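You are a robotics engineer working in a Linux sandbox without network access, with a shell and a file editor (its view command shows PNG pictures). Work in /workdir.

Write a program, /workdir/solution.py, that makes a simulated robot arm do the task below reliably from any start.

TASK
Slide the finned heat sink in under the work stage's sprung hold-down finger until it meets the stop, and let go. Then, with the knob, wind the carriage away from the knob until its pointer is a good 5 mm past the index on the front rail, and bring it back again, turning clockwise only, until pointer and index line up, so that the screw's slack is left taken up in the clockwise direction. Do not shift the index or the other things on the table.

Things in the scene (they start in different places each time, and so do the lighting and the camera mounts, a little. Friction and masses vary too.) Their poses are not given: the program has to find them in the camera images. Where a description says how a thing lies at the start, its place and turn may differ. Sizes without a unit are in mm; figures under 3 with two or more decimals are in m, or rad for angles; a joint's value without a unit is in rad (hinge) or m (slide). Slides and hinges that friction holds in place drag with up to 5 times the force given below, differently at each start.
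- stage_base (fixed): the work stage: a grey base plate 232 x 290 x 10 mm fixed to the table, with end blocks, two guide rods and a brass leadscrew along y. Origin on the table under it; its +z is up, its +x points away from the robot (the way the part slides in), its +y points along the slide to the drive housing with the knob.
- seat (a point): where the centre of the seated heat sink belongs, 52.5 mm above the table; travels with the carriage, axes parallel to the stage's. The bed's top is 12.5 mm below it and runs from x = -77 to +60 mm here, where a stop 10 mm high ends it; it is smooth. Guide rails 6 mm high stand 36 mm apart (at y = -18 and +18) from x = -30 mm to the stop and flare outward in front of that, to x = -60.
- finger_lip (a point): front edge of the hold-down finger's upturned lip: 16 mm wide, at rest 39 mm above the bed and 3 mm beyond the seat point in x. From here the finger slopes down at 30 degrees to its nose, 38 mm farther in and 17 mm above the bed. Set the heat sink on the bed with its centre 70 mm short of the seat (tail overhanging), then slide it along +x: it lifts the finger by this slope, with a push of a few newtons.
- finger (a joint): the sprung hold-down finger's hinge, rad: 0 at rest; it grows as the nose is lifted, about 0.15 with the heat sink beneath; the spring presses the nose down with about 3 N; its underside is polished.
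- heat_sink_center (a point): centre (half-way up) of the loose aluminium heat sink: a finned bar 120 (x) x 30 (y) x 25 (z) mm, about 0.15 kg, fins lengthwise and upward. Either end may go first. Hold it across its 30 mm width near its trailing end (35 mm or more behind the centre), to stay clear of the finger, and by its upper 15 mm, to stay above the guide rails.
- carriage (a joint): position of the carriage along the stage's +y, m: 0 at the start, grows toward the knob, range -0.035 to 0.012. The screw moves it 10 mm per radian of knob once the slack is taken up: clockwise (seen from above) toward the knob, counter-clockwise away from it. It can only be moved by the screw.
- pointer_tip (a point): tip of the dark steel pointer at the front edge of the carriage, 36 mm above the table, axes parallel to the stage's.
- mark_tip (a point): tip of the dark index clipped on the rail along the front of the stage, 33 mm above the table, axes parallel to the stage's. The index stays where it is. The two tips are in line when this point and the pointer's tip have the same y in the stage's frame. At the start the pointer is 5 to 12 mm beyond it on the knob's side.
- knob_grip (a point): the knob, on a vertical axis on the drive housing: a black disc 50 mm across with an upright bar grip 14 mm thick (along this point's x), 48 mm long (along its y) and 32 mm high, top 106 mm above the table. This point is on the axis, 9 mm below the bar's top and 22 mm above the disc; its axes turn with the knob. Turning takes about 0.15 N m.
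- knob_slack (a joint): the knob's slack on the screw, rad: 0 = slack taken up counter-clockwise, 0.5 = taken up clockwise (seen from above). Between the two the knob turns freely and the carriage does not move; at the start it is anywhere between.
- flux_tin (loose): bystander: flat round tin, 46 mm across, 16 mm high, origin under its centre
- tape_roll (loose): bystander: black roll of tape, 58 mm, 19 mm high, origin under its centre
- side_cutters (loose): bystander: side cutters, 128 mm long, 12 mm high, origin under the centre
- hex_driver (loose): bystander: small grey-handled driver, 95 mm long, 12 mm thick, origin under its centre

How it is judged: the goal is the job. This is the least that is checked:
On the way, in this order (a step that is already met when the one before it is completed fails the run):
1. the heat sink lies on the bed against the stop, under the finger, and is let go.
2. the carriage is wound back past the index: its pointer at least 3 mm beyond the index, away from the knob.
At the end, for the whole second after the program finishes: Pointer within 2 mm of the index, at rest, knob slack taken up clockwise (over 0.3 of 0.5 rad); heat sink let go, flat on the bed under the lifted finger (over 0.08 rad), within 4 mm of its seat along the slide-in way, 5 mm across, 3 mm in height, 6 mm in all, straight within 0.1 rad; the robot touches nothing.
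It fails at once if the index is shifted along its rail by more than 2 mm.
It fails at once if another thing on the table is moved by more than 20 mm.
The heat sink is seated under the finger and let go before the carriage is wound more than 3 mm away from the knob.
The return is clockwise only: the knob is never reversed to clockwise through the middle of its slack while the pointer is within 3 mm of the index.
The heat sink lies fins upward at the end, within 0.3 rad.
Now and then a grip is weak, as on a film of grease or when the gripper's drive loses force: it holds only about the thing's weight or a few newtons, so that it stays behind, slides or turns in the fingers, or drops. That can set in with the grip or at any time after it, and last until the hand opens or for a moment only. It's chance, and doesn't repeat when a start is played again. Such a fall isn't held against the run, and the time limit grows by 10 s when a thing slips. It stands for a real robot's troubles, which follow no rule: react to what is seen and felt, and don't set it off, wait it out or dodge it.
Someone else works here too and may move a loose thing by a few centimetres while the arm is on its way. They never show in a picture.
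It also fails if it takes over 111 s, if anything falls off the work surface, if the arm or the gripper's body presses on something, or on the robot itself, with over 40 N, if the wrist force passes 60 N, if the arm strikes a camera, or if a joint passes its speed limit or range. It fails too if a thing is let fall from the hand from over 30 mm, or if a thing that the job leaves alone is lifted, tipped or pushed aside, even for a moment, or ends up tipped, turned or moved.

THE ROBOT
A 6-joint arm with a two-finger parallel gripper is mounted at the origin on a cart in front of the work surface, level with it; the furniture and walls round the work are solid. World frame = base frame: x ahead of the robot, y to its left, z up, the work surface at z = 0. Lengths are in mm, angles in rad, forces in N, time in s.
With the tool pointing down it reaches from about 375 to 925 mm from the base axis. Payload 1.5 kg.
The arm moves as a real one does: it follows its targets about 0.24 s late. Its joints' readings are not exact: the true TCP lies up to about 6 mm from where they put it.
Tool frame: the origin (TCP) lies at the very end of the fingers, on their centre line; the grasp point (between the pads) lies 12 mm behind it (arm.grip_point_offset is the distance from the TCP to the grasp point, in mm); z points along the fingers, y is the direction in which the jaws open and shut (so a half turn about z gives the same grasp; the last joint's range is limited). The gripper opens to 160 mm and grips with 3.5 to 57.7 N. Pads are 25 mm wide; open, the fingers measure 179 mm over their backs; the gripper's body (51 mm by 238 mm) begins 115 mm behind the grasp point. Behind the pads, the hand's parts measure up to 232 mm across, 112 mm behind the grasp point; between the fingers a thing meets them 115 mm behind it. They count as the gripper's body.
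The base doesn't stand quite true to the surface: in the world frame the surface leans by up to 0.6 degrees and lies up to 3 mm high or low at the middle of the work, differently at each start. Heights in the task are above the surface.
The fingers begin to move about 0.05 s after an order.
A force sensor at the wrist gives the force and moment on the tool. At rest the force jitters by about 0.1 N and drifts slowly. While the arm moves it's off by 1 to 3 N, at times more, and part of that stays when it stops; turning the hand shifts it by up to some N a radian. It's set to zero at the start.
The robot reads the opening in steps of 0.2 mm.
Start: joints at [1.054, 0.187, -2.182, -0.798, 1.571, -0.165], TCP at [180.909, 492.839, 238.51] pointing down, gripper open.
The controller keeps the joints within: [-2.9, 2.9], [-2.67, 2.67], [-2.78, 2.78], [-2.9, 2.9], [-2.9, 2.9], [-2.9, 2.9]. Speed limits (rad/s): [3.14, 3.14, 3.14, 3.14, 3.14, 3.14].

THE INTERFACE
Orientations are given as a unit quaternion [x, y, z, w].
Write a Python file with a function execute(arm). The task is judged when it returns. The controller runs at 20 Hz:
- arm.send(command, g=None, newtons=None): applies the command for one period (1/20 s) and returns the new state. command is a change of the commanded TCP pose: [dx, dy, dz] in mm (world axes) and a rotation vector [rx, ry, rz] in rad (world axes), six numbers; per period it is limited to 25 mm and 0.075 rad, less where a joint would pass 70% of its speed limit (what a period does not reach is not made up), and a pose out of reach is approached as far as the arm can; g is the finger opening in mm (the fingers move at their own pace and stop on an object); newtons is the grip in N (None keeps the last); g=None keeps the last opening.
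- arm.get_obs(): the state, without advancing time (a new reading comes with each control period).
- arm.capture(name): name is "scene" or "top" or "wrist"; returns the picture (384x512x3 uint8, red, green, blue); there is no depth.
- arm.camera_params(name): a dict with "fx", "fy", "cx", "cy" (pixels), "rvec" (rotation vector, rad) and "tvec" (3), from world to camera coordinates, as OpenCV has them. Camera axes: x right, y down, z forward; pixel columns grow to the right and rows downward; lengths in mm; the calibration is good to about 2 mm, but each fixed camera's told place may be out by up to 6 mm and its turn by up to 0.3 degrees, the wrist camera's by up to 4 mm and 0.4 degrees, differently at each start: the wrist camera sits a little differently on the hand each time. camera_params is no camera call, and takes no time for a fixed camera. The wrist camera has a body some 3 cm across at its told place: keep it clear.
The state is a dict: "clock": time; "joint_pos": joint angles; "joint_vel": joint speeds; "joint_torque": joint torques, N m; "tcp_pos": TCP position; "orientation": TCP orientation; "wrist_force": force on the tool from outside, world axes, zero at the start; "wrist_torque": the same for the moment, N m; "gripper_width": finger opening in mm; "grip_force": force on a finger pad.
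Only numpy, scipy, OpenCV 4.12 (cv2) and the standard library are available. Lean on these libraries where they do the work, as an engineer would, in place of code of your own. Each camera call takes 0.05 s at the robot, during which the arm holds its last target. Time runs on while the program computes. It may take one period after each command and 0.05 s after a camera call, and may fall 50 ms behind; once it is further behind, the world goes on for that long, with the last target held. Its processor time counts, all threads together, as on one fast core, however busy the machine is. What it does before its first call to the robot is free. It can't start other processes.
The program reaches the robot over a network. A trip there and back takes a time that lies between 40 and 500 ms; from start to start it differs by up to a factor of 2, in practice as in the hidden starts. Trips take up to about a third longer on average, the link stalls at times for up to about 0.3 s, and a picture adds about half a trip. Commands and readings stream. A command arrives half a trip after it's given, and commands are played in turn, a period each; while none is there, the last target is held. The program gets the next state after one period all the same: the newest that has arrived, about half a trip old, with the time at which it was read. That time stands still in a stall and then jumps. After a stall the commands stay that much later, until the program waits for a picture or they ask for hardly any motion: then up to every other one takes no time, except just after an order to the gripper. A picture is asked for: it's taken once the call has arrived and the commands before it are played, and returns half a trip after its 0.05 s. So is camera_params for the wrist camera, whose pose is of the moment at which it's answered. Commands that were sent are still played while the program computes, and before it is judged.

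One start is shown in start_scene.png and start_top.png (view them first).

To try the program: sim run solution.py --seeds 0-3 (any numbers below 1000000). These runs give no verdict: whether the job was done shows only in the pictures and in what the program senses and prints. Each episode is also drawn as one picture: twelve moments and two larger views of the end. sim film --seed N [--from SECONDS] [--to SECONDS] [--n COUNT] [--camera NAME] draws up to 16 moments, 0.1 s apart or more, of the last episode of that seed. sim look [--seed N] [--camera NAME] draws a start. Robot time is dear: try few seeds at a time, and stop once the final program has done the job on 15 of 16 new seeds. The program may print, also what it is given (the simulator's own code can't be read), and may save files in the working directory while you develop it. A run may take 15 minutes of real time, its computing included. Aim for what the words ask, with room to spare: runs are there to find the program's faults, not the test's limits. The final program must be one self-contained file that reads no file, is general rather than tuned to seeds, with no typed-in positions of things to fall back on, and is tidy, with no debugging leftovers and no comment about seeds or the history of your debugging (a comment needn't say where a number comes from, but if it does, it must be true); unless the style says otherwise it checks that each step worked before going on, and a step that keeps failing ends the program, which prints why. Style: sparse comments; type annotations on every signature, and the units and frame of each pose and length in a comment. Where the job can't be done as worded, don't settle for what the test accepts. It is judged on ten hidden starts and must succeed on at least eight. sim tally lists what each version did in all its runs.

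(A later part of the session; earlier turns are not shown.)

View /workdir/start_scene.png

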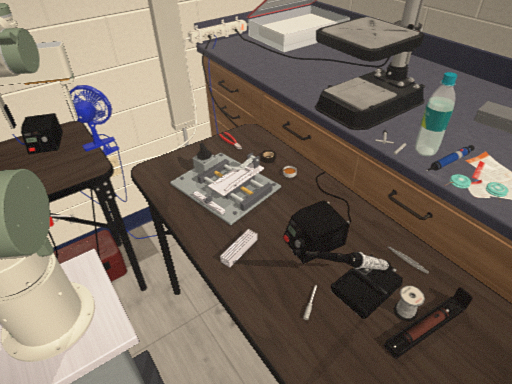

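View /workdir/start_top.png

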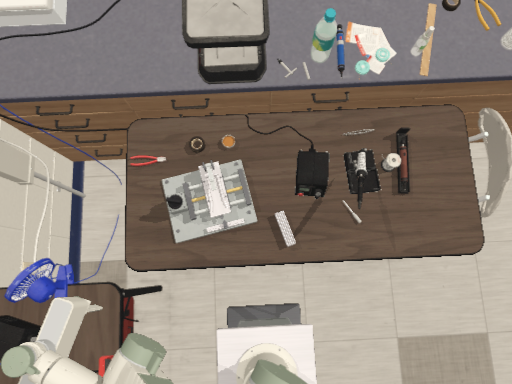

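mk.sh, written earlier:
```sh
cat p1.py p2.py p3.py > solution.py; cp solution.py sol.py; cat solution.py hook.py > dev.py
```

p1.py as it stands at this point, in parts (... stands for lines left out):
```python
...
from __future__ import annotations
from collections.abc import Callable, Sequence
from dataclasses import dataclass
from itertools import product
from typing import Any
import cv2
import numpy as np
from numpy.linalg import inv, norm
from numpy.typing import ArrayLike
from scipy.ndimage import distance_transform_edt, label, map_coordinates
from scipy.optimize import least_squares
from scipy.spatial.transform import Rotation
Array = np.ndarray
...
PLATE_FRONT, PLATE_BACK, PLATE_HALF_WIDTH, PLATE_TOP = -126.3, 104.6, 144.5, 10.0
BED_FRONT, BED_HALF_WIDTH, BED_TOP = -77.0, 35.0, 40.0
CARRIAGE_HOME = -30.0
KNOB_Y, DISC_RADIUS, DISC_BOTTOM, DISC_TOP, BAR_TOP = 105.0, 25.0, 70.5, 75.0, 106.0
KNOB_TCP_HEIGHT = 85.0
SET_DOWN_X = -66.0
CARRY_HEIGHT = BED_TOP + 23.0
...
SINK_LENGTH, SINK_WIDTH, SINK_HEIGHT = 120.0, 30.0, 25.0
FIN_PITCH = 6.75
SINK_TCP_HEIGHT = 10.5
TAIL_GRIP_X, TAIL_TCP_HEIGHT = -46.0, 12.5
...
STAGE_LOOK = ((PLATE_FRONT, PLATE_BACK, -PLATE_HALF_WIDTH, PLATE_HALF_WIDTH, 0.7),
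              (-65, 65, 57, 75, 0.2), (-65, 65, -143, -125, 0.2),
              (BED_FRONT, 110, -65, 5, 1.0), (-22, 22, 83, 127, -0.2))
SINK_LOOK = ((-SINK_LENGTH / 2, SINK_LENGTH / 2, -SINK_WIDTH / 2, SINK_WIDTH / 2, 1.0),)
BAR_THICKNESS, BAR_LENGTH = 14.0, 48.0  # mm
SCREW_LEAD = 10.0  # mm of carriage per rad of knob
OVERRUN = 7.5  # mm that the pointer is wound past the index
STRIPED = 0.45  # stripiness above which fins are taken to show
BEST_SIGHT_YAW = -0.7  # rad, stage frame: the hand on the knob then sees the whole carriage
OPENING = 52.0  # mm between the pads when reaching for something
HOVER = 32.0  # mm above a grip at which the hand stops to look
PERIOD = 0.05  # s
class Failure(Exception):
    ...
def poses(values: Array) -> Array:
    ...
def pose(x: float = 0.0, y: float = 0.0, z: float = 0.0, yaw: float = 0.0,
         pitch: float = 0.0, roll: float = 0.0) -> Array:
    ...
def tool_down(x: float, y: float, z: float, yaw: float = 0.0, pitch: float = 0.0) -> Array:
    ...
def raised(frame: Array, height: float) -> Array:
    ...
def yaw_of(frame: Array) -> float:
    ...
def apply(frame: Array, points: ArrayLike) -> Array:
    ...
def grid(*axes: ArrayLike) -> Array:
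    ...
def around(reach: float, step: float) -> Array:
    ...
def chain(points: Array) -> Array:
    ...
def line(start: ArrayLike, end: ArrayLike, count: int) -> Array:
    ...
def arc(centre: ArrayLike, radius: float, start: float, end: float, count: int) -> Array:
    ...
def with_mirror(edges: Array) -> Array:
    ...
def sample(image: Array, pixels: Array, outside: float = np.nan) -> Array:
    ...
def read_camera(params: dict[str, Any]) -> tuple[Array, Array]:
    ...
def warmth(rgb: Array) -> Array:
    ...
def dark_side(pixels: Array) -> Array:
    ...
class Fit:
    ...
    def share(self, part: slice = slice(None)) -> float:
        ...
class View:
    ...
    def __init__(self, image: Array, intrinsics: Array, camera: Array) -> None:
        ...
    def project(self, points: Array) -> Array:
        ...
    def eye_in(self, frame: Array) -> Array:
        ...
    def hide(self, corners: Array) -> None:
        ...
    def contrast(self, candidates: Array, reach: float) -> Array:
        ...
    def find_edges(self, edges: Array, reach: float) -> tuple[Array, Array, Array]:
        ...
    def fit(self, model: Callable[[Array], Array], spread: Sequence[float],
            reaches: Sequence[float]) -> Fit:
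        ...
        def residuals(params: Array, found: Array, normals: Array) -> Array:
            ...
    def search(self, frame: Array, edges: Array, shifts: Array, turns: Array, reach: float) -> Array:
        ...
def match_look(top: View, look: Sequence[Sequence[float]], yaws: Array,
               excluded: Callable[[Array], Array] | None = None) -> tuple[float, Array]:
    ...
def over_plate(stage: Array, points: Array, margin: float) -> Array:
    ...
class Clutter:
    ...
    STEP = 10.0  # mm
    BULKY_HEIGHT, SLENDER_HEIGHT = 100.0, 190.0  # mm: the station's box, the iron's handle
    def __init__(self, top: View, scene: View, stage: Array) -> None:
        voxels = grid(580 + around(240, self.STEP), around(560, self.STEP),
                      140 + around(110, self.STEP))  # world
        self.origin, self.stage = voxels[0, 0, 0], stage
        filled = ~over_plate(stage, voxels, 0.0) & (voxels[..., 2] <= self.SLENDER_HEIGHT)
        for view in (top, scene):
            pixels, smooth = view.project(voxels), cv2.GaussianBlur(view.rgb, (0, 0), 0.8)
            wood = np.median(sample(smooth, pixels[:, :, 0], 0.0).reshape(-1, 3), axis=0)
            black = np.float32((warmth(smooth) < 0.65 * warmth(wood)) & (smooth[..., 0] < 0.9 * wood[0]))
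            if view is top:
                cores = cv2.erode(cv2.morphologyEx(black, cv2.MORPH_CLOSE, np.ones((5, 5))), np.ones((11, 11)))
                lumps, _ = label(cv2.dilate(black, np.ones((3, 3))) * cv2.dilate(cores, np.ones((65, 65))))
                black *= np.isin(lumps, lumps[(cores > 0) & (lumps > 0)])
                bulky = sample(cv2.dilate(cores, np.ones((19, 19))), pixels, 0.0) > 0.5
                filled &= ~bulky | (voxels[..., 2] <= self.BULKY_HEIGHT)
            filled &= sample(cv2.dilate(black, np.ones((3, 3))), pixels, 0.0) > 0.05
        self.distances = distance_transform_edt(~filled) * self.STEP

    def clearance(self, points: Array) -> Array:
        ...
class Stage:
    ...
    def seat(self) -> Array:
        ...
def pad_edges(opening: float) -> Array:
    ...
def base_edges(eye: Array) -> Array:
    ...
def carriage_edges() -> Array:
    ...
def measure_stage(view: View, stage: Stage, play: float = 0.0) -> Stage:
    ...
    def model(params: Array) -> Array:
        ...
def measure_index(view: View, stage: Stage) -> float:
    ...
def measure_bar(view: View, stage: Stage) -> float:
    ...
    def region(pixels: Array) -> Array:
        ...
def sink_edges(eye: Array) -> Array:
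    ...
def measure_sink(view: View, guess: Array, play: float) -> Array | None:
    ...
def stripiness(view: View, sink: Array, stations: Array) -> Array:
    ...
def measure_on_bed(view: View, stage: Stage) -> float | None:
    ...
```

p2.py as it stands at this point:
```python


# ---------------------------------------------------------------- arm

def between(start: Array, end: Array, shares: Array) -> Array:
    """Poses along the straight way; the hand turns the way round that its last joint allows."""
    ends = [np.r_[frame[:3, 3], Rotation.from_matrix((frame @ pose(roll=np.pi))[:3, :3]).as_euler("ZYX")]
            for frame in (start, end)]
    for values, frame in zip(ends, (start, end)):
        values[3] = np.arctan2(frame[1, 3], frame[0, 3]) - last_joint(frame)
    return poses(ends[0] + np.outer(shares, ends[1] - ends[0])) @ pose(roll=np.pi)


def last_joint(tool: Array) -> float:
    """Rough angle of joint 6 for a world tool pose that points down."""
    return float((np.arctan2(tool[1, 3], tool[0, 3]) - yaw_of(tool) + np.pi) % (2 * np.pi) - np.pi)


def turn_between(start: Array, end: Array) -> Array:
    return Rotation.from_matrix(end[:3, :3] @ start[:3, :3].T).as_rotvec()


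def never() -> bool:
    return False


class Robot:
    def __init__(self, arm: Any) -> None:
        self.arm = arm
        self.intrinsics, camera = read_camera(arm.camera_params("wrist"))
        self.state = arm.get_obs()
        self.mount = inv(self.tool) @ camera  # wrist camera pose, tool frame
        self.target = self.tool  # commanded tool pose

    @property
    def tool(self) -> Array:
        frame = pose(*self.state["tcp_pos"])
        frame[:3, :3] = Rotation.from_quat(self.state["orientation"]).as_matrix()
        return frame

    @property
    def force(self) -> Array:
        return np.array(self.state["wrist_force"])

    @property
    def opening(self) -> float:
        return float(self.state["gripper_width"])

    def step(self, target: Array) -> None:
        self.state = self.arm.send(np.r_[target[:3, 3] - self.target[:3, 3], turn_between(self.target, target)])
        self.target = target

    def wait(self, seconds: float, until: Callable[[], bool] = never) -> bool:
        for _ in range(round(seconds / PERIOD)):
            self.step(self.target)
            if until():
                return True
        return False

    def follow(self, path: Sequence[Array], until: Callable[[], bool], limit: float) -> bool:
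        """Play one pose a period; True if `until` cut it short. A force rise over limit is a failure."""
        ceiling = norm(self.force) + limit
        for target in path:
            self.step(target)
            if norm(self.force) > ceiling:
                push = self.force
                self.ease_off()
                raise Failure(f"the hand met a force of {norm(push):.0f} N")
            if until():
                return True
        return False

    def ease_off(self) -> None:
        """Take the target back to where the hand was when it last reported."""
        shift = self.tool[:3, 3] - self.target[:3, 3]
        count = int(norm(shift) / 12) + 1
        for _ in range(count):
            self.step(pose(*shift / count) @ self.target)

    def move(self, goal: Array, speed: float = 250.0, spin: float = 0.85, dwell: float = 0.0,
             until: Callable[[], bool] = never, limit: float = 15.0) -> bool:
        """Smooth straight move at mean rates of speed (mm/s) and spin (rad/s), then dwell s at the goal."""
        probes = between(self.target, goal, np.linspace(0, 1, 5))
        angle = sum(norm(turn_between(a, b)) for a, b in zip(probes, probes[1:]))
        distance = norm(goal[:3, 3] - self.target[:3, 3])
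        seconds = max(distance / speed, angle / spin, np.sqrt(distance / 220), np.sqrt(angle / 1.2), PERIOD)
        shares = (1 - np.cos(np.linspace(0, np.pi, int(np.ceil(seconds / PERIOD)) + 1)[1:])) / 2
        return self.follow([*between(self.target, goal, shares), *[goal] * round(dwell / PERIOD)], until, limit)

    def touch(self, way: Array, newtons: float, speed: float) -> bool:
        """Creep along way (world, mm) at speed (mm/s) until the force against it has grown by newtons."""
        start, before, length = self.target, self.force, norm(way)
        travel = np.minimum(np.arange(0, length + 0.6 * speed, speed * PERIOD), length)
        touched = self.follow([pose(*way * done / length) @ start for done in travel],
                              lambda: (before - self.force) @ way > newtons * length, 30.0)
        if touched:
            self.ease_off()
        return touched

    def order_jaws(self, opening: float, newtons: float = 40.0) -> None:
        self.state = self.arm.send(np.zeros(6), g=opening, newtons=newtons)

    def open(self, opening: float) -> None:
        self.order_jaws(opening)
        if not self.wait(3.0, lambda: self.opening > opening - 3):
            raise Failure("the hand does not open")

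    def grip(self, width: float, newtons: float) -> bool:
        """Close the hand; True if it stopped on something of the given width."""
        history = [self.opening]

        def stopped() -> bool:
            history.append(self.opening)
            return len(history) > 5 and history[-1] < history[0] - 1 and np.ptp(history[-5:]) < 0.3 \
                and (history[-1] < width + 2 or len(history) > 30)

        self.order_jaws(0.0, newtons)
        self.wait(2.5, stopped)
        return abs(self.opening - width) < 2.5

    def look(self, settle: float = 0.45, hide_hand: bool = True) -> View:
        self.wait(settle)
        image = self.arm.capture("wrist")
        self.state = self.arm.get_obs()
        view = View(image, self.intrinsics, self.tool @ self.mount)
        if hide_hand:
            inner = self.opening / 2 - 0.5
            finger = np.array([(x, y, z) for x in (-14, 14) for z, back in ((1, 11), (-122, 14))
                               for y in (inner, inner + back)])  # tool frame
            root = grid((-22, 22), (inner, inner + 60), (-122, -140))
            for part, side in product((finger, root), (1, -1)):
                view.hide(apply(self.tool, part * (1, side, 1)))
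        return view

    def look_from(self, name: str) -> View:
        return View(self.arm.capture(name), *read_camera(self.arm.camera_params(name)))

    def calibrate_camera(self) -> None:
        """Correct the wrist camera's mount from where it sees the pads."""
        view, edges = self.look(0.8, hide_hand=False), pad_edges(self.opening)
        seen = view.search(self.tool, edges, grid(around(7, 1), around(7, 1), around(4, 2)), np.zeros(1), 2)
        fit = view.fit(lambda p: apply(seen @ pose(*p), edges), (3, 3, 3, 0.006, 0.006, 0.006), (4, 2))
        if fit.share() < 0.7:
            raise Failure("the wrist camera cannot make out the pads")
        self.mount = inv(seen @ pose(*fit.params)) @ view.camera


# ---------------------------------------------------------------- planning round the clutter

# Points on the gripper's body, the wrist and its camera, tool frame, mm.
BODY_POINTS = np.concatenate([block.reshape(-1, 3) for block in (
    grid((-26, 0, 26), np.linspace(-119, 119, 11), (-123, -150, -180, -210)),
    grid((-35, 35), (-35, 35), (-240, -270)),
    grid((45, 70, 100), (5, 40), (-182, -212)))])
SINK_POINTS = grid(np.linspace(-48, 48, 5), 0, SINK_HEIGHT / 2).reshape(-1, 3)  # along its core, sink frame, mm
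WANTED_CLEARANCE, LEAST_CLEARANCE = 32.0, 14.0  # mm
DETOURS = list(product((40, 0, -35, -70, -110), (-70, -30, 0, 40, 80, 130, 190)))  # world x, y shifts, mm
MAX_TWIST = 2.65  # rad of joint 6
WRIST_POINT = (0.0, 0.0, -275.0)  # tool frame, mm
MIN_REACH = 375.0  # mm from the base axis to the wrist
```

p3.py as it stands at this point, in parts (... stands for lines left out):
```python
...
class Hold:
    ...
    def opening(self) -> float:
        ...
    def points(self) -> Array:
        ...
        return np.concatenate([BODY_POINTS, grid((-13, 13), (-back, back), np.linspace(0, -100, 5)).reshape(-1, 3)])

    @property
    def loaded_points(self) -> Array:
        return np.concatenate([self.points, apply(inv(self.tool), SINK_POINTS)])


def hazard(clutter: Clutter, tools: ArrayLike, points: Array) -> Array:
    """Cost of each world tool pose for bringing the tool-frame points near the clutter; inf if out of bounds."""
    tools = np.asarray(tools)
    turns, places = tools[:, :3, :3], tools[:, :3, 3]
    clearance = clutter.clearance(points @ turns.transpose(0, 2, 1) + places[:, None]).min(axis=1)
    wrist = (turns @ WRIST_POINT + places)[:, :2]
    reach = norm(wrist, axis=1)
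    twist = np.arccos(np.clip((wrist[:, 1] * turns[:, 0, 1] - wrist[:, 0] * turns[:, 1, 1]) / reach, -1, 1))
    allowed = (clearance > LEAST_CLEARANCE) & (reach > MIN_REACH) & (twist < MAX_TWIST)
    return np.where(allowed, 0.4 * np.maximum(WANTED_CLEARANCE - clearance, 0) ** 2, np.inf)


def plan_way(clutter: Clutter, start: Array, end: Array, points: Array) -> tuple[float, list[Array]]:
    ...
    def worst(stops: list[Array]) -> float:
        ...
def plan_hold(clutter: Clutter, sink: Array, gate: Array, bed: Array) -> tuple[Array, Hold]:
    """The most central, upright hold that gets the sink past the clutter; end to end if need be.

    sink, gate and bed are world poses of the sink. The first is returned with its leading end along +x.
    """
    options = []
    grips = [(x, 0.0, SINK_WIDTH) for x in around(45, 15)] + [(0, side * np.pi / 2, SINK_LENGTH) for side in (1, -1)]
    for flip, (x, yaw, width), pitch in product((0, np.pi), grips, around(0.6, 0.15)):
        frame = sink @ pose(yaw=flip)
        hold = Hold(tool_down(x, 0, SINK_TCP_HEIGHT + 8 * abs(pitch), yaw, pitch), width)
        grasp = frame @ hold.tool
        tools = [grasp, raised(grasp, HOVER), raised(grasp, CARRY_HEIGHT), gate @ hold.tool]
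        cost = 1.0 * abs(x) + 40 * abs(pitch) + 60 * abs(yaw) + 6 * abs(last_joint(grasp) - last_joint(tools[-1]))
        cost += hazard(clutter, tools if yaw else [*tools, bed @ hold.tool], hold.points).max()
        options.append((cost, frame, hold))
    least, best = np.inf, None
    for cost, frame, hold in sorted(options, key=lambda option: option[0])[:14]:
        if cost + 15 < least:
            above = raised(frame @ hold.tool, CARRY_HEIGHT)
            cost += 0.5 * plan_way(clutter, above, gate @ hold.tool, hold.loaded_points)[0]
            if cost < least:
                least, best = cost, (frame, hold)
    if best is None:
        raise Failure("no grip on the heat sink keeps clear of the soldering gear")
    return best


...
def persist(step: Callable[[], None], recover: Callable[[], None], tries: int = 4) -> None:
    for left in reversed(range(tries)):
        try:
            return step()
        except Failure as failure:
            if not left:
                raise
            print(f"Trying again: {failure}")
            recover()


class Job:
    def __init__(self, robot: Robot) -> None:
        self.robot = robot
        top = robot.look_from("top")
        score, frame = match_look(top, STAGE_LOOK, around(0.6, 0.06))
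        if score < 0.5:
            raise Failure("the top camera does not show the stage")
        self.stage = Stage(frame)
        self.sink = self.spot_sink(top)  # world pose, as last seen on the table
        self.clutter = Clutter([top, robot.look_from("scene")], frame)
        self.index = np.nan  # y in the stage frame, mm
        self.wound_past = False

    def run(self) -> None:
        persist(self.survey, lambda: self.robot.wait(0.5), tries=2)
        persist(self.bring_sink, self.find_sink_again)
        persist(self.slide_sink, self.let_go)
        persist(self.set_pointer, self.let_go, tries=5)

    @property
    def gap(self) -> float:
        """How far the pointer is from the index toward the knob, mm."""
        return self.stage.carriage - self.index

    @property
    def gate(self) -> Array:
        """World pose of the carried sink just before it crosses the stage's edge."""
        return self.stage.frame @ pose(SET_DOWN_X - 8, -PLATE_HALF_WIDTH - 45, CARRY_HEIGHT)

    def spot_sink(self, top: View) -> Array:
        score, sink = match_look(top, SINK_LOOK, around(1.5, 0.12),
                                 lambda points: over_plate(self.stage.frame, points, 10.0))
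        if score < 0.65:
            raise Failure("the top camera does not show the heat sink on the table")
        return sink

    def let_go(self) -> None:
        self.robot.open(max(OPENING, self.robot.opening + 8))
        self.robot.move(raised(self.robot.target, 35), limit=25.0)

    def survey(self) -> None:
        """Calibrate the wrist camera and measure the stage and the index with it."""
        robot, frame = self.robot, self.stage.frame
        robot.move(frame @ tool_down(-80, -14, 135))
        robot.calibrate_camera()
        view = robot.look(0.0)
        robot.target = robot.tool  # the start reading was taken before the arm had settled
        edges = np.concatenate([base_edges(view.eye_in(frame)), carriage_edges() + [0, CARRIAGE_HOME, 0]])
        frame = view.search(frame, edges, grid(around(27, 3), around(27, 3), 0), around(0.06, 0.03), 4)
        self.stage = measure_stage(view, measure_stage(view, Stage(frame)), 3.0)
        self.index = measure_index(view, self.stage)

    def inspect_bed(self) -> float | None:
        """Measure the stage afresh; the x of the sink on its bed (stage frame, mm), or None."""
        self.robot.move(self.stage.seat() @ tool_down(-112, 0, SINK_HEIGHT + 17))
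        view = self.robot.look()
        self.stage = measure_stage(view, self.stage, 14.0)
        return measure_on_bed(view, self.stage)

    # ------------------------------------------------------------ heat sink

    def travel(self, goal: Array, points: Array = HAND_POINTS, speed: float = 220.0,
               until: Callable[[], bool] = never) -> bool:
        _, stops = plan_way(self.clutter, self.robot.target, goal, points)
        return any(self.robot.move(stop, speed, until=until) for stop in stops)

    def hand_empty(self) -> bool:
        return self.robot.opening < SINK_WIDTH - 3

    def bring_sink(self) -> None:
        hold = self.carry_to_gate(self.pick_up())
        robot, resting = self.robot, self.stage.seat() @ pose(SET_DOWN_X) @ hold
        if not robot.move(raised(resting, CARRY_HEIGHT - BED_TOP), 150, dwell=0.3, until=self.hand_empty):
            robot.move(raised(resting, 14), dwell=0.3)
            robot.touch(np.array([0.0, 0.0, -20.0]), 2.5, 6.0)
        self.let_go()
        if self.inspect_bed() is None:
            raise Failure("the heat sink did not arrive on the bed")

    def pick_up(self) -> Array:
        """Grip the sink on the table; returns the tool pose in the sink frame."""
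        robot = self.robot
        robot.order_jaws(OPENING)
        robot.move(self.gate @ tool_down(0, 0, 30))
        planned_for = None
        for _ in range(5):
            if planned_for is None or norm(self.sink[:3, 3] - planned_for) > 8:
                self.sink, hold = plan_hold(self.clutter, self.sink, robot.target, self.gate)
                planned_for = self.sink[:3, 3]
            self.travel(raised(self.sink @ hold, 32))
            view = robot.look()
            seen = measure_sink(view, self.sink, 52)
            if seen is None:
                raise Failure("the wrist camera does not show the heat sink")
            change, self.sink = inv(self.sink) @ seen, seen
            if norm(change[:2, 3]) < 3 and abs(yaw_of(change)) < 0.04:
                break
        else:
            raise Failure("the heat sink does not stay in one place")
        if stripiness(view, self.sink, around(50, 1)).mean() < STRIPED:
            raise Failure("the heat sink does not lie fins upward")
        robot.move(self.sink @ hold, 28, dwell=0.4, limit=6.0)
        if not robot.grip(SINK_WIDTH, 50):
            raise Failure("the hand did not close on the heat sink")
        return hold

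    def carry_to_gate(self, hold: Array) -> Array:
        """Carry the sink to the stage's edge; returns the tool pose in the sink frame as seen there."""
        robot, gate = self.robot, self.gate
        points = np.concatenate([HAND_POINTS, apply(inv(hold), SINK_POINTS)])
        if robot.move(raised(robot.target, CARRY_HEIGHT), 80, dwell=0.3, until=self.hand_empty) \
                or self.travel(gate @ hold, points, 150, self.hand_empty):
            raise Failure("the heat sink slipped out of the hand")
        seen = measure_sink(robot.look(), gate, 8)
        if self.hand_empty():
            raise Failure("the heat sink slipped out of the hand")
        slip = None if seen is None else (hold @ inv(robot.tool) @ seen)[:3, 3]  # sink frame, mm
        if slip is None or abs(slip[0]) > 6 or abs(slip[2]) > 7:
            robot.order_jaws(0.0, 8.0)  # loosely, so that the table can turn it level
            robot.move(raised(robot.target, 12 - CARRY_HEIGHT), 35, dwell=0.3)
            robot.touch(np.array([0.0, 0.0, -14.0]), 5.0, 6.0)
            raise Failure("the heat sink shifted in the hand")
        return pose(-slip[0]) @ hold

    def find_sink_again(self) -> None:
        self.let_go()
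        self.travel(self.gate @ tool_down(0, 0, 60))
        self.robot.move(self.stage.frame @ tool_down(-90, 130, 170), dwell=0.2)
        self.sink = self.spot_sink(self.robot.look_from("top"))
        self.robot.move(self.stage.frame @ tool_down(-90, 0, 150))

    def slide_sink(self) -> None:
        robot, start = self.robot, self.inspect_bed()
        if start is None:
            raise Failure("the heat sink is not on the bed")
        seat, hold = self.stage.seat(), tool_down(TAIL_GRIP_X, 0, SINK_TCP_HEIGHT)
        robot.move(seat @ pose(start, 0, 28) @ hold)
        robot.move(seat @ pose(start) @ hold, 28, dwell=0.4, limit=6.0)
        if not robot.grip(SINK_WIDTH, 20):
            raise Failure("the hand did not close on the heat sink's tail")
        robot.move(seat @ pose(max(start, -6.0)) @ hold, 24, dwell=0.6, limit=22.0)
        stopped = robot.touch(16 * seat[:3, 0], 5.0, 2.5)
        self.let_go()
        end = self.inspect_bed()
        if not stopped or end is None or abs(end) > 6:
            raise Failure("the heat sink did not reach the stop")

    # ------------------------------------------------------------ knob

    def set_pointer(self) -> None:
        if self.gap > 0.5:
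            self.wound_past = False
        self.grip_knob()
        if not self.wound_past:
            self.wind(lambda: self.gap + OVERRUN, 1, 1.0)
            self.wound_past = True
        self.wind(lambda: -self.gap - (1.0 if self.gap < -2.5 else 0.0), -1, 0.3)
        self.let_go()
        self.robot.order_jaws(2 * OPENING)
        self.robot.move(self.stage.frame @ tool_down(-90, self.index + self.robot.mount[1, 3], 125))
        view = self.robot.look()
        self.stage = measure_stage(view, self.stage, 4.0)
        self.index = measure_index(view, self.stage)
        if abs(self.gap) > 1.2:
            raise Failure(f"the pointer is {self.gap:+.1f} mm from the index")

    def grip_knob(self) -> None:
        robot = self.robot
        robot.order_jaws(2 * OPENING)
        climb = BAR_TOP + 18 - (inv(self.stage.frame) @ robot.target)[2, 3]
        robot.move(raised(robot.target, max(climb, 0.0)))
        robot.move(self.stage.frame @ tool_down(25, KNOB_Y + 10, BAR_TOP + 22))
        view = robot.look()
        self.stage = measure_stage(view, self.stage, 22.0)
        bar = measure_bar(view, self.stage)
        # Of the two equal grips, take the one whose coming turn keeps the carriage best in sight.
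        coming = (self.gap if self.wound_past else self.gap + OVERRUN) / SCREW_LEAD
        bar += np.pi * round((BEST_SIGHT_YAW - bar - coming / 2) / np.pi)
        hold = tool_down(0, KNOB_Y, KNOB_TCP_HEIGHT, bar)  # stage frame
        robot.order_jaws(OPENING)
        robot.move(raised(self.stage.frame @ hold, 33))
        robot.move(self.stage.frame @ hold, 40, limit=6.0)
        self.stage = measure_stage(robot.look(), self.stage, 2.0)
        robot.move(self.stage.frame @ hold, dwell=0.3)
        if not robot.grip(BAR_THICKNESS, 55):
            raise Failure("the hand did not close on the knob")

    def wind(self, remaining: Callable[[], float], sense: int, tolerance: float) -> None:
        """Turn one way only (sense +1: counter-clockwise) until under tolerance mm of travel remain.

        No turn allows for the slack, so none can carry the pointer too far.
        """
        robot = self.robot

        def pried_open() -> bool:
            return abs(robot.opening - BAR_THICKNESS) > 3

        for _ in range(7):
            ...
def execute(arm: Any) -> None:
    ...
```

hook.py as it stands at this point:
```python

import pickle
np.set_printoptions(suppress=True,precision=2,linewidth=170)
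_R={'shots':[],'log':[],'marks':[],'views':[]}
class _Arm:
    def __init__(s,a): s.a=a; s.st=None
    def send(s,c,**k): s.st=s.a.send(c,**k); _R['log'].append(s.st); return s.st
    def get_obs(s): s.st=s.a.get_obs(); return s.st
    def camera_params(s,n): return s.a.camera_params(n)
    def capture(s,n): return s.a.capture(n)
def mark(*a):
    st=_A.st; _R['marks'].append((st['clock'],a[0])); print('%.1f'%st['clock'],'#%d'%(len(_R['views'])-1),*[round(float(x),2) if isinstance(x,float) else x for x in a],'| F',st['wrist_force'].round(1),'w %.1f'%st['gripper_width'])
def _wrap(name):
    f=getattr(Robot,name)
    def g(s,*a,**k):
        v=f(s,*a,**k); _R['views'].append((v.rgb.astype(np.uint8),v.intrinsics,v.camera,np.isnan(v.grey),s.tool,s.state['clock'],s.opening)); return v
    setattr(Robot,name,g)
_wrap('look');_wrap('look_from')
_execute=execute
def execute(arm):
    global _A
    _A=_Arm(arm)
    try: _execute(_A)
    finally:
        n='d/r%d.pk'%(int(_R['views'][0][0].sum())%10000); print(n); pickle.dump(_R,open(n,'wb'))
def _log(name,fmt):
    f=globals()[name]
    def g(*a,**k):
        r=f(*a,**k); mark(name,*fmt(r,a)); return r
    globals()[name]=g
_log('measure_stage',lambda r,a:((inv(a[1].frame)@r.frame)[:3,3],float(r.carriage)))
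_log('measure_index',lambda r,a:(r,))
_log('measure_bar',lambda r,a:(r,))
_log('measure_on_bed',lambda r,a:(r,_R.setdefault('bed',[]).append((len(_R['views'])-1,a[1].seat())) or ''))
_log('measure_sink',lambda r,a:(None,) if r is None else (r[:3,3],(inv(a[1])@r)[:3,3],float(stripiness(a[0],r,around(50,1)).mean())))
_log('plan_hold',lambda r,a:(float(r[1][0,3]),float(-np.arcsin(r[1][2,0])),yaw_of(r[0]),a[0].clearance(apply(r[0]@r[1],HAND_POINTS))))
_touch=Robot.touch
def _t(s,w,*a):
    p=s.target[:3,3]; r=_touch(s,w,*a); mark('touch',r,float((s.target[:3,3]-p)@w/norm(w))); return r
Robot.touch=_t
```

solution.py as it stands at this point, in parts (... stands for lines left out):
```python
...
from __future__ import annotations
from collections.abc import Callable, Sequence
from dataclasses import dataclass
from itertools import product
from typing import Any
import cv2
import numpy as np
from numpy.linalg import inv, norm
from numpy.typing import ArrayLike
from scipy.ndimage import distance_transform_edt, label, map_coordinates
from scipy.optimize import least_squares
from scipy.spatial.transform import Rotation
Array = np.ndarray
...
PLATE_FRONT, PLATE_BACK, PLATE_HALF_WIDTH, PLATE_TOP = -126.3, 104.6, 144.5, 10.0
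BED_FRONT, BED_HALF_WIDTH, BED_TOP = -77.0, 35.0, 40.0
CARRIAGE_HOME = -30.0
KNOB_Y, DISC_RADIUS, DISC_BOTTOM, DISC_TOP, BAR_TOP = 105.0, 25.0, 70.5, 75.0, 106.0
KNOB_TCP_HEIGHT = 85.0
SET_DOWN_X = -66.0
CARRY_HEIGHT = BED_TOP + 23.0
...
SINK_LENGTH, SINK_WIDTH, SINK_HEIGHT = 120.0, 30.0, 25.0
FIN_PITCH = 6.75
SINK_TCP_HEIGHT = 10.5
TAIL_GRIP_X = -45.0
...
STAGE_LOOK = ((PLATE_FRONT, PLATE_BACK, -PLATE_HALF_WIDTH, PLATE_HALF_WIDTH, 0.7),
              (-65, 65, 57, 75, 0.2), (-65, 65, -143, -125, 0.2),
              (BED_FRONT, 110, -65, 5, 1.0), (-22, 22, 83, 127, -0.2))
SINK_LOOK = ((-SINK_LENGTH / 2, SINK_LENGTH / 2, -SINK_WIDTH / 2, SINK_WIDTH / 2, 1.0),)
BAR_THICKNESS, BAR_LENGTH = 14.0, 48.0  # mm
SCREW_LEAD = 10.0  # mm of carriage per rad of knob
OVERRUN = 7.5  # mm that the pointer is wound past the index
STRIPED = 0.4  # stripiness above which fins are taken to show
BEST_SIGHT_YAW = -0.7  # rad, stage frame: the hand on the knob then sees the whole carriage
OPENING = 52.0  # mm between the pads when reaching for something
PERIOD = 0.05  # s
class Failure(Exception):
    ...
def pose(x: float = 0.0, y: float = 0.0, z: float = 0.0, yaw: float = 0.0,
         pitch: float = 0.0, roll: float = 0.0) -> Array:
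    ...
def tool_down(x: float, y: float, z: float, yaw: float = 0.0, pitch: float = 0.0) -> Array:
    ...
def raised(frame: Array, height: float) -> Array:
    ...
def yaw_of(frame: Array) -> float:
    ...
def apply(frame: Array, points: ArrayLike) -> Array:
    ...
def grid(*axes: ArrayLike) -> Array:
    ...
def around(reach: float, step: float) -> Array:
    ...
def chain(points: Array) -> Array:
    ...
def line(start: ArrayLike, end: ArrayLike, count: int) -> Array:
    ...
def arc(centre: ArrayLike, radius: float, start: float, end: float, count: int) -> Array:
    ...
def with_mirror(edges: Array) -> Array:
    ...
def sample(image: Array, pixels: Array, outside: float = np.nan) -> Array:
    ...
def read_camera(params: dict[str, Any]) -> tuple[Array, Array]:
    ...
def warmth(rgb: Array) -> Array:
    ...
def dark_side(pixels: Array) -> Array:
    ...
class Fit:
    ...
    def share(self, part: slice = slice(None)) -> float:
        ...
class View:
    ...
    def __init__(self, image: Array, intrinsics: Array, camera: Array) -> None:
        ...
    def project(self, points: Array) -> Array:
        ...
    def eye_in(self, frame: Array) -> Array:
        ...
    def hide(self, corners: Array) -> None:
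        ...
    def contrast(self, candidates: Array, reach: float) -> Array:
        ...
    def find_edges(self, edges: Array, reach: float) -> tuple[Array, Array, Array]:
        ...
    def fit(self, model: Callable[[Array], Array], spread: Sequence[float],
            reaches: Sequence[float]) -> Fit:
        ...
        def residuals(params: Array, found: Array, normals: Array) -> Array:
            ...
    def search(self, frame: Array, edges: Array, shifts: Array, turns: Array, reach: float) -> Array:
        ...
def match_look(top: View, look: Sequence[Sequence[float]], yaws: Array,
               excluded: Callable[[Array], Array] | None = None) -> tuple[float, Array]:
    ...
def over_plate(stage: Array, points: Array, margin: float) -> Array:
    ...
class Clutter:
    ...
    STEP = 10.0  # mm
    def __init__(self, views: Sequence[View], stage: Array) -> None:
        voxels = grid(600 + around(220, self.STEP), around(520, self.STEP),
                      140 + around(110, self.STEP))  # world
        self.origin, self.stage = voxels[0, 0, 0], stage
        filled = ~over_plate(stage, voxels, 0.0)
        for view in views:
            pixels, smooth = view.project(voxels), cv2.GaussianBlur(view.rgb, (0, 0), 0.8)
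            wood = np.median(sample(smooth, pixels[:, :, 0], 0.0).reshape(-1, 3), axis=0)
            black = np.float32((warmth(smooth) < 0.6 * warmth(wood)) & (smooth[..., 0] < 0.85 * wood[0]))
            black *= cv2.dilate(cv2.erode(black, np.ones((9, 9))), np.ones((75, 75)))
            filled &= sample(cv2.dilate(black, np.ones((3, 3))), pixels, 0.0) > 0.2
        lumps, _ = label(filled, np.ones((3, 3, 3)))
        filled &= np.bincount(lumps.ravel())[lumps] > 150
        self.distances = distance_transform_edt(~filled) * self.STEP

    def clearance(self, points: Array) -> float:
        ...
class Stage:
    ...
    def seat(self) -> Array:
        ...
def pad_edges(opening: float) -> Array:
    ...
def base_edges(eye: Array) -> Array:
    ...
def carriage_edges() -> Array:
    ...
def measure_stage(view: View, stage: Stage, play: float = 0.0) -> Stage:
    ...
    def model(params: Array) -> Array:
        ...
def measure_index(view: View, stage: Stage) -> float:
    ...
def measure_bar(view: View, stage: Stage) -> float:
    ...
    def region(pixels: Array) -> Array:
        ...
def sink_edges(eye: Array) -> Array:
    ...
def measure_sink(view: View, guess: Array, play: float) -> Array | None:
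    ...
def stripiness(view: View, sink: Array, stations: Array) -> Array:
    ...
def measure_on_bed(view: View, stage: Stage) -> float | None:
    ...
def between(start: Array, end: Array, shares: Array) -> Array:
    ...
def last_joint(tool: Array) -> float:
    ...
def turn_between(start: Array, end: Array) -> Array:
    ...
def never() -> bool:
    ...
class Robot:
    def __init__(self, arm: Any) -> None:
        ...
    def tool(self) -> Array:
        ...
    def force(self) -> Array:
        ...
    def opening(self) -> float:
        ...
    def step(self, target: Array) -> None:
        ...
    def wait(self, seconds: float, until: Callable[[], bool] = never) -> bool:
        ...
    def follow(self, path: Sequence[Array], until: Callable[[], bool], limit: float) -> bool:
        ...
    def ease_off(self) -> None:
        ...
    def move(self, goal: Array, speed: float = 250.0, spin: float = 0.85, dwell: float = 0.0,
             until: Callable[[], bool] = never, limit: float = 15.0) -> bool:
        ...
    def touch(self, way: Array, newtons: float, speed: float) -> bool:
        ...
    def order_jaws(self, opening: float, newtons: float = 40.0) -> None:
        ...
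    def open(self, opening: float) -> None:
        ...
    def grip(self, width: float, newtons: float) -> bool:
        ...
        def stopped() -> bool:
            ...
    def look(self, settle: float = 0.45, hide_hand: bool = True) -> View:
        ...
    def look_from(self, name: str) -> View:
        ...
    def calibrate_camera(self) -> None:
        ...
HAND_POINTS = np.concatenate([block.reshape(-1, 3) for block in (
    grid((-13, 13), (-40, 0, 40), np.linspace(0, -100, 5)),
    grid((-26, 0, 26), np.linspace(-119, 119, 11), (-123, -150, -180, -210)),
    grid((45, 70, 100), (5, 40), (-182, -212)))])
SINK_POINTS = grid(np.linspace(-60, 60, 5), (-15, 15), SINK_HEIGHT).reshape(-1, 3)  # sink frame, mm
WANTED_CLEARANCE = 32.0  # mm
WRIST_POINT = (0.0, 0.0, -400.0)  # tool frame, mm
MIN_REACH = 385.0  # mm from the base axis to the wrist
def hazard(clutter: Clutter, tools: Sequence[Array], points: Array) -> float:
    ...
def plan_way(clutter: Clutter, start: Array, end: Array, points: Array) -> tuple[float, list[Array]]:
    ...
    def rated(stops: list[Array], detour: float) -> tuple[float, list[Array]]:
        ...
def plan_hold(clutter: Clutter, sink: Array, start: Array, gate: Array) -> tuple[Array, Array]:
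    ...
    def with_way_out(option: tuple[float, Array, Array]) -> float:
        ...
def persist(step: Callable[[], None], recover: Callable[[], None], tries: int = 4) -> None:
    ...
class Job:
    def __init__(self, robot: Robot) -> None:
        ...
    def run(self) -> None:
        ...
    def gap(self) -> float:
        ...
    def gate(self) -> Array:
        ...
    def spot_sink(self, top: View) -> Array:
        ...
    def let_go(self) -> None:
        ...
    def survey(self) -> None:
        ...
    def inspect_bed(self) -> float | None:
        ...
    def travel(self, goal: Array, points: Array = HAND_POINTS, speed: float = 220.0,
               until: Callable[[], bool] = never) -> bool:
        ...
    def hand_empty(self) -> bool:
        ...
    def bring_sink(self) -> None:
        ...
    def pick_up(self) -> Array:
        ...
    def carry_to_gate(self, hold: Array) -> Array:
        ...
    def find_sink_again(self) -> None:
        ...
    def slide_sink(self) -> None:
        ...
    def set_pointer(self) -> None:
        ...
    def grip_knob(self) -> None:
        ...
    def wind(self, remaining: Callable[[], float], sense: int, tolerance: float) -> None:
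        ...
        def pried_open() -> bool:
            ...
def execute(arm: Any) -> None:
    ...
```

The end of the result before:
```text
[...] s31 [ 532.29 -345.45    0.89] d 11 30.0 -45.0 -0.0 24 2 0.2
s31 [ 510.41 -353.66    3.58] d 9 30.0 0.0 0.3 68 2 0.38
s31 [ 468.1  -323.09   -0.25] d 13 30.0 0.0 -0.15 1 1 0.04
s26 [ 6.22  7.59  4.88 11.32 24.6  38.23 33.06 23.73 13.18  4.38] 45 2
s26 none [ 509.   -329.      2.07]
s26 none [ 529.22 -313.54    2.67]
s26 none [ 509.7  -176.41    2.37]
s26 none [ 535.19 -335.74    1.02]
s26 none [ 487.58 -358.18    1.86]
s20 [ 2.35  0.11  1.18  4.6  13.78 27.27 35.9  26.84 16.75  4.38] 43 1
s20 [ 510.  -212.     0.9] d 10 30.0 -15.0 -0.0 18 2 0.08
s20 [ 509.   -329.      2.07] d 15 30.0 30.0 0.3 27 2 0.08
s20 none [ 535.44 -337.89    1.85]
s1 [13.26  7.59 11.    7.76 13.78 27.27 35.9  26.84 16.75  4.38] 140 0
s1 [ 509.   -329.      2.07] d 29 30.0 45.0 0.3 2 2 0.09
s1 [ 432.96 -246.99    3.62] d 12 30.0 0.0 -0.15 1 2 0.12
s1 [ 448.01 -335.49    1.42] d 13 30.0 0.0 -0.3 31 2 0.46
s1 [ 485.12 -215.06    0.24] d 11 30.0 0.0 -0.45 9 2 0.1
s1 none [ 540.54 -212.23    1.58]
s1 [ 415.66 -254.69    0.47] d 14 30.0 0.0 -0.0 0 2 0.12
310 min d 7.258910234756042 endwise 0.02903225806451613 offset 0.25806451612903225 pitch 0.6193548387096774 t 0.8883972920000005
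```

```bash
cd /workdir; python3 - <<'E'
s=open('p1.py').read()
s=s.replace("        self.distances = distance","        lumps, _ = label(filled, np.ones((3, 3, 3)))\n        filled &= np.bincount(lumps.ravel())[lumps] > 4\n        self.distances = distance")
open('p1.py','w').write(s)
s=open('p2.py').read().replace("32.0, 14.0  # mm","32.0, 12.0  # mm"); open('p2.py','w').write(s)
s=open('p3.py').read()
s=s.replace("[:14]","[:30]").replace("cost += 0.5 * plan_way","cost += plan_way")
s=s.replace('Clutter([top, robot.look_from("scene")], frame)','Clutter(top, robot.look_from("scene"), frame)')
s=s.replace("        self.wound_past = False\n\n    def run","        self.on_bed: float | None = None  # x of the sink's centre in the stage frame, mm\n        self.wound_past = False\n\n    def run")
s=s.replace("persist(self.slide_sink, self.let_go)","persist(self.slide_sink, self.release_on_bed)")
a=s.index("    def inspect_bed"); b=s.index("    # ------------------------------------------------------------ knob")
s=s[:a]+'''    # ------------------------------------------------------------ heat sink

    def travel(self, goal: Array, points: Array, speed: float = 200.0,
               until: Callable[[], bool] = never) -> bool:
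        cost, stops = plan_way(self.clutter, self.robot.target, goal, points)
        if cost == np.inf:
            raise Failure("the soldering gear is in the way")
        return any(self.robot.move(stop, speed, dwell=0.15, until=until) for stop in stops)

    def bring_sink(self) -> None:
        robot = self.robot
        self.pick_up()
        self.carry_to_gate()
        if self.hold.width != SINK_WIDTH:
            self.put_down()
            self.let_go()
            self.pick_up()
            self.carry_to_gate()
        resting = self.stage.seat() @ pose(SET_DOWN_X) @ self.hold.tool
        if not robot.move(raised(resting, CARRY_HEIGHT - BED_TOP), 150, dwell=0.3, until=self.hand_empty):
            robot.move(raised(resting, 12), dwell=0.3)
            robot.touch(np.array([0.0, 0.0, -17.0]), 2.5, 6.0)
        self.release_on_bed()

    def hand_empty(self) -> bool:
        return self.robot.opening < self.hold.width - 3

    def release_on_bed(self) -> None:
        """Let go, then measure the stage and the sink's place on its bed."""
        self.let_go()
        self.robot.move(self.stage.seat() @ tool_down(-112, 0, SINK_HEIGHT + 17))
        view = self.robot.look(0.6)
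        self.stage = measure_stage(view, self.stage, 14.0)
        self.on_bed = measure_on_bed(view, self.stage)
        if self.on_bed is None:
            raise Failure("the heat sink is not on the bed")

    def pick_up(self) -> None:
        robot, planned_for = self.robot, None
        for _ in range(5):
            if planned_for is None or norm(self.sink[:2, 3] - planned_for) > 5:
                self.approach()
                planned_for = self.sink[:2, 3]
            robot.move(raised(self.sink @ self.hold.tool, HOVER))
            view = robot.look()
            seen = measure_sink(view, self.sink, 52)
            if seen is None:
                raise Failure("the wrist camera does not show the heat sink")
            change, self.sink = inv(self.sink) @ seen, seen
            if norm(change[:2, 3]) < 3 and abs(yaw_of(change)) < 0.04:
                break
        else:
            raise Failure("the heat sink does not stay in one place")
        if np.percentile(stripiness(view, self.sink, around(50, 1)), 75) < STRIPED:
            raise Failure("the heat sink does not lie fins upward")
        robot.move(self.sink @ self.hold.tool, 28, dwell=0.4, limit=6.0)
        if not robot.grip(self.hold.width, 50):
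            raise Failure("the hand did not close on the heat sink")

    def approach(self) -> None:
        """Choose a hold on the sink and bring the open hand over it."""
        robot, before = self.robot, self.hold
        self.sink, hold = plan_hold(self.clutter, self.sink, self.gate, self.stage.seat() @ pose(SET_DOWN_X))
        hover, above = (raised(self.sink @ hold.tool, height) for height in (HOVER, CARRY_HEIGHT))
        costs = hazard(self.clutter, between(robot.target, hover, np.linspace(0, 1, 40)), hold.points)
        straight = costs.max() < max(costs[0], costs[-1]) + 5
        if not straight:
            self.back_to_gate()
            robot.move(self.gate @ hold.tool)
        self.hold = hold
        robot.order_jaws(hold.opening)
        if not straight:
            self.travel(above, hold.points)

    def back_to_gate(self) -> None:
        goal = self.gate @ self.hold.tool
        self.robot.move(raised(self.robot.target, max(goal[2, 3] - self.robot.target[2, 3], 0.0)))
        self.travel(goal, self.hold.points)

    def carry_to_gate(self) -> None:
        robot, hold = self.robot, self.hold
        lost = (robot.move(raised(robot.target, CARRY_HEIGHT), 80, dwell=0.2, until=self.hand_empty)
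                or self.travel(self.gate @ hold.tool, hold.loaded_points, 150, self.hand_empty))
        seen = None if lost else measure_sink(robot.look(), self.gate, 8)
        if self.hand_empty():
            raise Failure("the heat sink slipped out of the hand")
        slip = None if seen is None else (hold.tool @ inv(robot.tool) @ seen)[:3, 3]  # sink frame, mm
        if slip is None or abs(slip[0]) > 6 or abs(slip[2]) > 7:
            self.put_down()
            raise Failure("the heat sink shifted in the hand")
        self.hold = Hold(pose(-slip[0]) @ hold.tool, hold.width)

    def put_down(self) -> None:
        """Set the sink on the table under the gate, gripping loosely so that it can settle level."""
        robot = self.robot
        robot.order_jaws(0.0, 10.0)
        robot.move(raised(robot.target, 12 - CARRY_HEIGHT), 35, dwell=0.3)
        robot.touch(np.array([0.0, 0.0, -17.0]), 4.0, 6.0)
        self.sink = raised(self.gate, -CARRY_HEIGHT)

    def find_sink_again(self) -> None:
        robot, frame = self.robot, self.stage.frame
        self.let_go()
        if not over_plate(frame, robot.target[:3, 3], 40.0):
            self.back_to_gate()
        robot.move(raised(robot.target, 150 - robot.target[2, 3]))
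        robot.move(frame @ tool_down(-80, 130, 170), dwell=0.2)
        self.sink = self.spot_sink(robot.look_from("top"))
        robot.move(frame @ tool_down(-80, 0, 150))
        self.enter_gate()

    def enter_gate(self) -> None:
        self.hold = CENTRE_HOLD
        self.robot.order_jaws(OPENING)
        self.robot.move(raised(self.gate @ self.hold.tool, 15))

    def slide_sink(self) -> None:
        robot, seat, start = self.robot, self.stage.seat(), self.on_bed
        tail = tool_down(TAIL_GRIP_X, 0, TAIL_TCP_HEIGHT)  # sink frame
        robot.move(seat @ pose(start, 0, 28) @ tail)
        robot.move(seat @ pose(start) @ tail, 28, dwell=0.4, limit=6.0)
        if not robot.grip(SINK_WIDTH, 16):
            raise Failure("the hand did not close on the heat sink's tail")
        for x, speed in ((-28.0, 25), (-5.0, 9)):  # sink's x in the stage frame (mm), mm/s
            robot.move(seat @ pose(max(start, x)) @ tail, speed, limit=20.0)
        robot.wait(0.6)
        stopped = robot.touch(13 * seat[:3, 0], 4.0, 2.5)
        if not stopped:
            raise Failure("the heat sink did not meet the stop")
        self.release_on_bed()
        if self.on_bed < -5:
            raise Failure("the heat sink stuck short of the stop")

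'''+s[b:]
s=s.replace("        robot, before = self.robot, self.hold\n","        robot = self.robot\n")
s=s.replace("        persist(self.bring_sink,","        self.enter_gate()\n        persist(self.bring_sink,")
s=s.replace("        self.index = np.nan","        self.hold = CENTRE_HOLD\n        self.index = np.nan")
s=s.replace("def hazard(","CENTRE_HOLD = Hold(tool_down(0, 0, SINK_TCP_HEIGHT), SINK_WIDTH)\n\n\ndef hazard(")
s=s.replace("""        stopped = robot.touch(13 * seat[:3, 0], 4.0, 2.5)
        if not stopped:""","        if not robot.touch(13 * seat[:3, 0], 4.0, 2.5):")
s=s.replace("self.robot.open(max(OPENING, self.robot.opening + 8))","self.robot.open(self.hold.opening)")
s=s.replace("raised(self.robot.target, 35), limit","raised(self.robot.target, HOVER), limit").replace("raised(self.stage.frame @ hold, 33)","raised(self.stage.frame @ hold, HOVER)")
open('p3.py','w').write(s)
s=open('hook.py').read()
a=s.index("_log('plan_hold'"); b=s.index("_touch=")
s=s[:a]+"_log('plan_hold',lambda r,a:(r[1].width,float(r[1].tool[0,3]),float(-np.arcsin(r[1].tool[2,0])),yaw_of(r[0]),float(a[0].clearance(apply(r[0]@r[1].tool,r[1].points)).min())))\n"+s[b:]
s=s.replace("print(n); pickle","""print(n); L=_R['log']; print('weak',[(round(b['clock'],1),round(b['grip_force'],1)) for a,b,c in zip(L,L[1:],L[5:]) if a['grip_force']>14 and b['grip_force']<.6*a['grip_force'] and c['gripper_width']<a['gripper_width']+5]); pickle""")
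open('hook.py','w').write(s)
E
sh mk.sh && OMP_NUM_THREADS=1 python3 tp.py | tail -30 && sim run dev.py --seeds 31,26 | tee out.txt
```

```text
undefined set() unused {'ArrayLike', 'Any', 'execute', 'Callable', 'Sequence', 'annotations', 'Array'}
s31 [13.51  7.24  1.18  4.77 13.78 27.27 35.9  28.95 17.12  4.38] 34 0
s31 [ 509.   -329.      2.07] d 29 30.0 45.0 0.3 0 1 0.04
s31 [ 537.92 -175.1     1.72] d 12 30.0 -45.0 -0.0 76 1 0.06
s31 [ 532.29 -345.45    0.89] d 11 30.0 -45.0 -0.0 24 2 0.28
s31 [ 510.41 -353.66    3.58] d 9 30.0 0.0 0.3 68 2 0.97
s31 [ 468.1  -323.09   -0.25] d 13 30.0 0.0 -0.15 1 1 0.03
s26 [ 6.22  7.59  4.88 11.32 24.6  38.23 33.06 23.73 13.18  4.38] 42 0
s26 [ 509.   -329.      2.07] d 22 30.0 -45.0 -0.3 4 2 0.11
s26 none [ 529.22 -313.54    2.67]
s26 [ 535.19 -335.74    1.02] d 9 30.0 -45.0 -0.15 142 2 0.53
s26 [ 458.74 -349.26    1.75] d 22 30.0 -30.0 -0.3 18 2 1.12
s26 [ 487.58 -358.18    1.86] d 27 120.0 0.0 -0.3 0 2 1.79
s20 [ 2.35  0.11  1.18  4.6  13.78 27.27 35.9  26.84 16.75  4.38] 42 0
s20 [ 510.  -212.     0.9] d 10 30.0 -15.0 -0.0 18 2 0.08
s20 [ 509.   -329.      2.07] d 29 30.0 45.0 0.3 9 2 0.1
s1 [13.26  7.59 11.    7.76 13.78 27.27 35.9  26.84 16.75  4.38] 138 0
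s1 [ 509.   -329.      2.07] d 29 30.0 45.0 0.3 2 2 0.09
s1 [ 432.96 -246.99    3.62] d 12 30.0 0.0 -0.15 1 2 0.12
s1 [ 485.12 -215.06    0.24] d 11 30.0 0.0 -0.45 9 2 0.08
s1 none [ 540.54 -212.23    1.58]
s1 [ 415.66 -254.69    0.47] d 14 30.0 0.0 -0.0 0 2 0.12
315 min d 9.069970624722245 endwise 0.022222222222222223 offset 0.25396825396825395 pitch 0.5777777777777777 t 1.786058023999999
seed 31: ran (62.38 s, 0.7 s of it while the program computed)
  peaks (forces smoothed over 0.04 s; joint_speed as a share of its limit): {'wrist_N': 27.63, 'joint_speed': 0.53}; upsets: ['heat_sink was moved 18 mm at 7.0 s']
  printed:
    5.3 #3 measure_stage [ 0.27  1.55 -0.81] -30.0 | F [ 0.  -0.1  0.1] w 160.0
    5.3 #3 measure_stage [ 0.03 -0.05  0.02] -29.9 | F [ 0.  -0.1  0.1] w 160.0
    5.3 #3 measure_index -35.06 | F [ 0.  -0.1  0.1] w 160.0
    6.5 #3 plan_hold 30.0 45.0 0.3 2.06 22.99 | F [-0.3  0.7  0.2] w 52.5
    11.5 #4 measure_sink [ 501.24 -315.85    0.79] [13.9   0.23  0.79] 0.61 | F [-0.1 -0.1 -0.1] w 52.0
    11.5 #4 plan_hold 30.0 45.0 0.15 2.07 30.22 | F [-0.1 -0.1 -0.1] w 52.0
    13.0 #5 measure_sink [ 501.1  -314.9     1.16] [ 0.9  -0.33  0.37] 0.5 | F [-0.2 -0.2 -0.1] w 52.0
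    20.0 #6 measure_sink [ 439.44 -117.     56.95] [-2.3   0.52 -3.43] 0.62 | F [ 0.2 -0.5 -1.9] w 29.8
    24.1 #6 touch True 8.2 | F [-1.7 -0.2  6.2] w 29.8
    26.8 #7 measure_stage [-0.68  0.33  0.05] -29.75 | F [-0.3 -0.2 -0.1] w 52.0
    26.8 #7 measure_on_bed -63.0  | F [-0.3 -0.2 -0.1] w 52.0
    36.4 #7 touch True 3.89 | F [-9.6 -0.3 18.5] w 30.0
    39.1 #8 measure_stage [0.31 0.21 0.03] -29.81 | F [ 0.  -0.3 -0.1] w 52.0
    39.1 #8 measure_on_bed -1.0  | F [ 0.  -0.3 -0.1] w 52.0
    41.5 #9 measure_stage [ 3.35 -0.28  1.73] -30.23 | F [-0.2 -0.1 -0.1] w 104.1
    41.5 #9 measure_bar -1.7 | F [-0.2 -0.1 -0.1] w 104.1
    45.3 #10 measure_stage [-1.23 -0.27 -1.59] -30.39 | F [-0.4 -0.3  0.2] w 52.0
    49.9 #11 measure_stage [-0.41 -0.2   0.64] -41.1 | F [-4.  -1.   5.5] w 13.8
    51.2 #12 measure_stage [ 0.11 -0.14  0.22] -42.56 | F [-4.1 -1.5  5.5] w 13.8
    53.6 #13 measure_stage [-0.24  0.1  -0.39] -41.0 | F [-3.1 -1.1  5.2] w 13.8
    55.5 #14 measure_stage [ 0.37  0.31 -0.27] -36.28 | F [-1.6 -0.7  3.2] w 13.8
    56.9 #15 measure_stage [-0.01 -0.04  0.14] -35.1 | F [-1.3 -0.5  2.8] w 13.8
    60.9 #16 measure_stage [-1.86  0.18 -0.42] -34.51 | F [-0.3 -0.4 -0.1] w 104.1
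    60.9 #16 measure_index -35.07 | F [-0.3 -0.4 -0.1] w 104.1
    Done: heat sink seated, pointer +0.6 mm from the index
    d/r3359.pk
    weak []
seed 26: ran (60.12 s, 0.68 s of it while the program computed)
  peaks (forces smoothed over 0.04 s; joint_speed as a share of its limit): {'wrist_N': 27.16, 'joint_speed': 0.53}
  printed:
    5.1 #3 measure_stage [-0.56  1.47 -3.21] -30.0 | F [-0.1  0.2  0. ] w 160.0
    5.1 #3 measure_stage [-0.03  0.1  -0.17] -30.14 | F [-0.1  0.2  0. ] w 160.0
    5.1 #3 measure_index -38.47 | F [-0.1  0.2  0. ] w 160.0
    6.2 #3 plan_hold 30.0 0.0 -0.3 0.24 30.54 | F [ 0.   0.6 -1.1] w 52.5
    10.8 #4 measure_sink [ 455.48 -323.32    0.96] [ 5.52 -8.89  0.96] 0.55 | F [ 0.1  0.1 -0.3] w 52.0
    10.8 #4 plan_hold 30.0 0.0 -0.3 0.27 31.36 | F [ 0.1  0.1 -0.3] w 52.0
    12.2 #5 measure_sink [ 455.66 -323.42    1.99] [ 0.15 -0.14  1.03] 0.62 | F [-0.   0.2 -0.4] w 52.0
    19.3 #6 measure_sink [520.18  29.17  58.83] [-0.45 -0.14 -1.55] 0.62 | F [-0.  -0.1 -1.7] w 29.5
    23.5 #6 touch True 8.51 | F [-1.  -0.3  3.3] w 29.5
    26.3 #7 measure_stage [ 0.18  0.1  -0.11] -29.85 | F [-0.1  0.2 -0.2] w 52.0
    26.3 #7 measure_on_bed -66.0  | F [-0.1  0.2 -0.2] w 52.0
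    35.4 #7 touch True 2.83 | F [-9.1 -1.8 16.3] w 30.0
    38.0 #8 measure_stage [-1.03  0.18 -0.27] -29.89 | F [ 0.1 -0.  -0.2] w 52.0
    38.0 #8 measure_on_bed 0.0  | F [ 0.1 -0.  -0.2] w 52.0
    40.5 #9 measure_stage [ 3.44 -0.72  2.08] -29.92 | F [ 0.1  0.1 -0.3] w 104.1
    40.5 #9 measure_bar -1.65 | F [ 0.1  0.1 -0.3] w 104.1
    44.3 #10 measure_stage [-0.82 -0.52 -1.94] -30.35 | F [-0.1 -0.1 -0.2] w 52.0
    49.5 #11 measure_stage [-0.39 -0.1   0.91] -45.02 | F [-4.3 -2.6  5.4] w 13.8
    51.6 #12 measure_stage [-0.11  0.17 -0.42] -44.55 | F [-4.3 -2.7  5.7] w 13.8
    53.7 #13 measure_stage [ 0.15 -0.   -0.06] -39.54 | F [-4.2 -2.6  5.5] w 13.8
    55.1 #14 measure_stage [ 0.15  0.03 -0.01] -38.48 | F [-4.  -2.5  5.1] w 13.8
    58.6 #15 measure_stage [-2.14  0.73 -0.49] -38.27 | F [ 0.1 -0.1 -0.1] w 104.1
    58.6 #15 measure_index -38.47 | F [ 0.1 -0.1 -0.1] w 104.1
    Done: heat sink seated, pointer +0.2 mm from the index
    d/r4777.pk
    weak []
seed 26 drawn, picture: /workdir/pics/film_22_26.png
seed 31 drawn, picture: /workdir/pics/film_22_31.png
2 run
```

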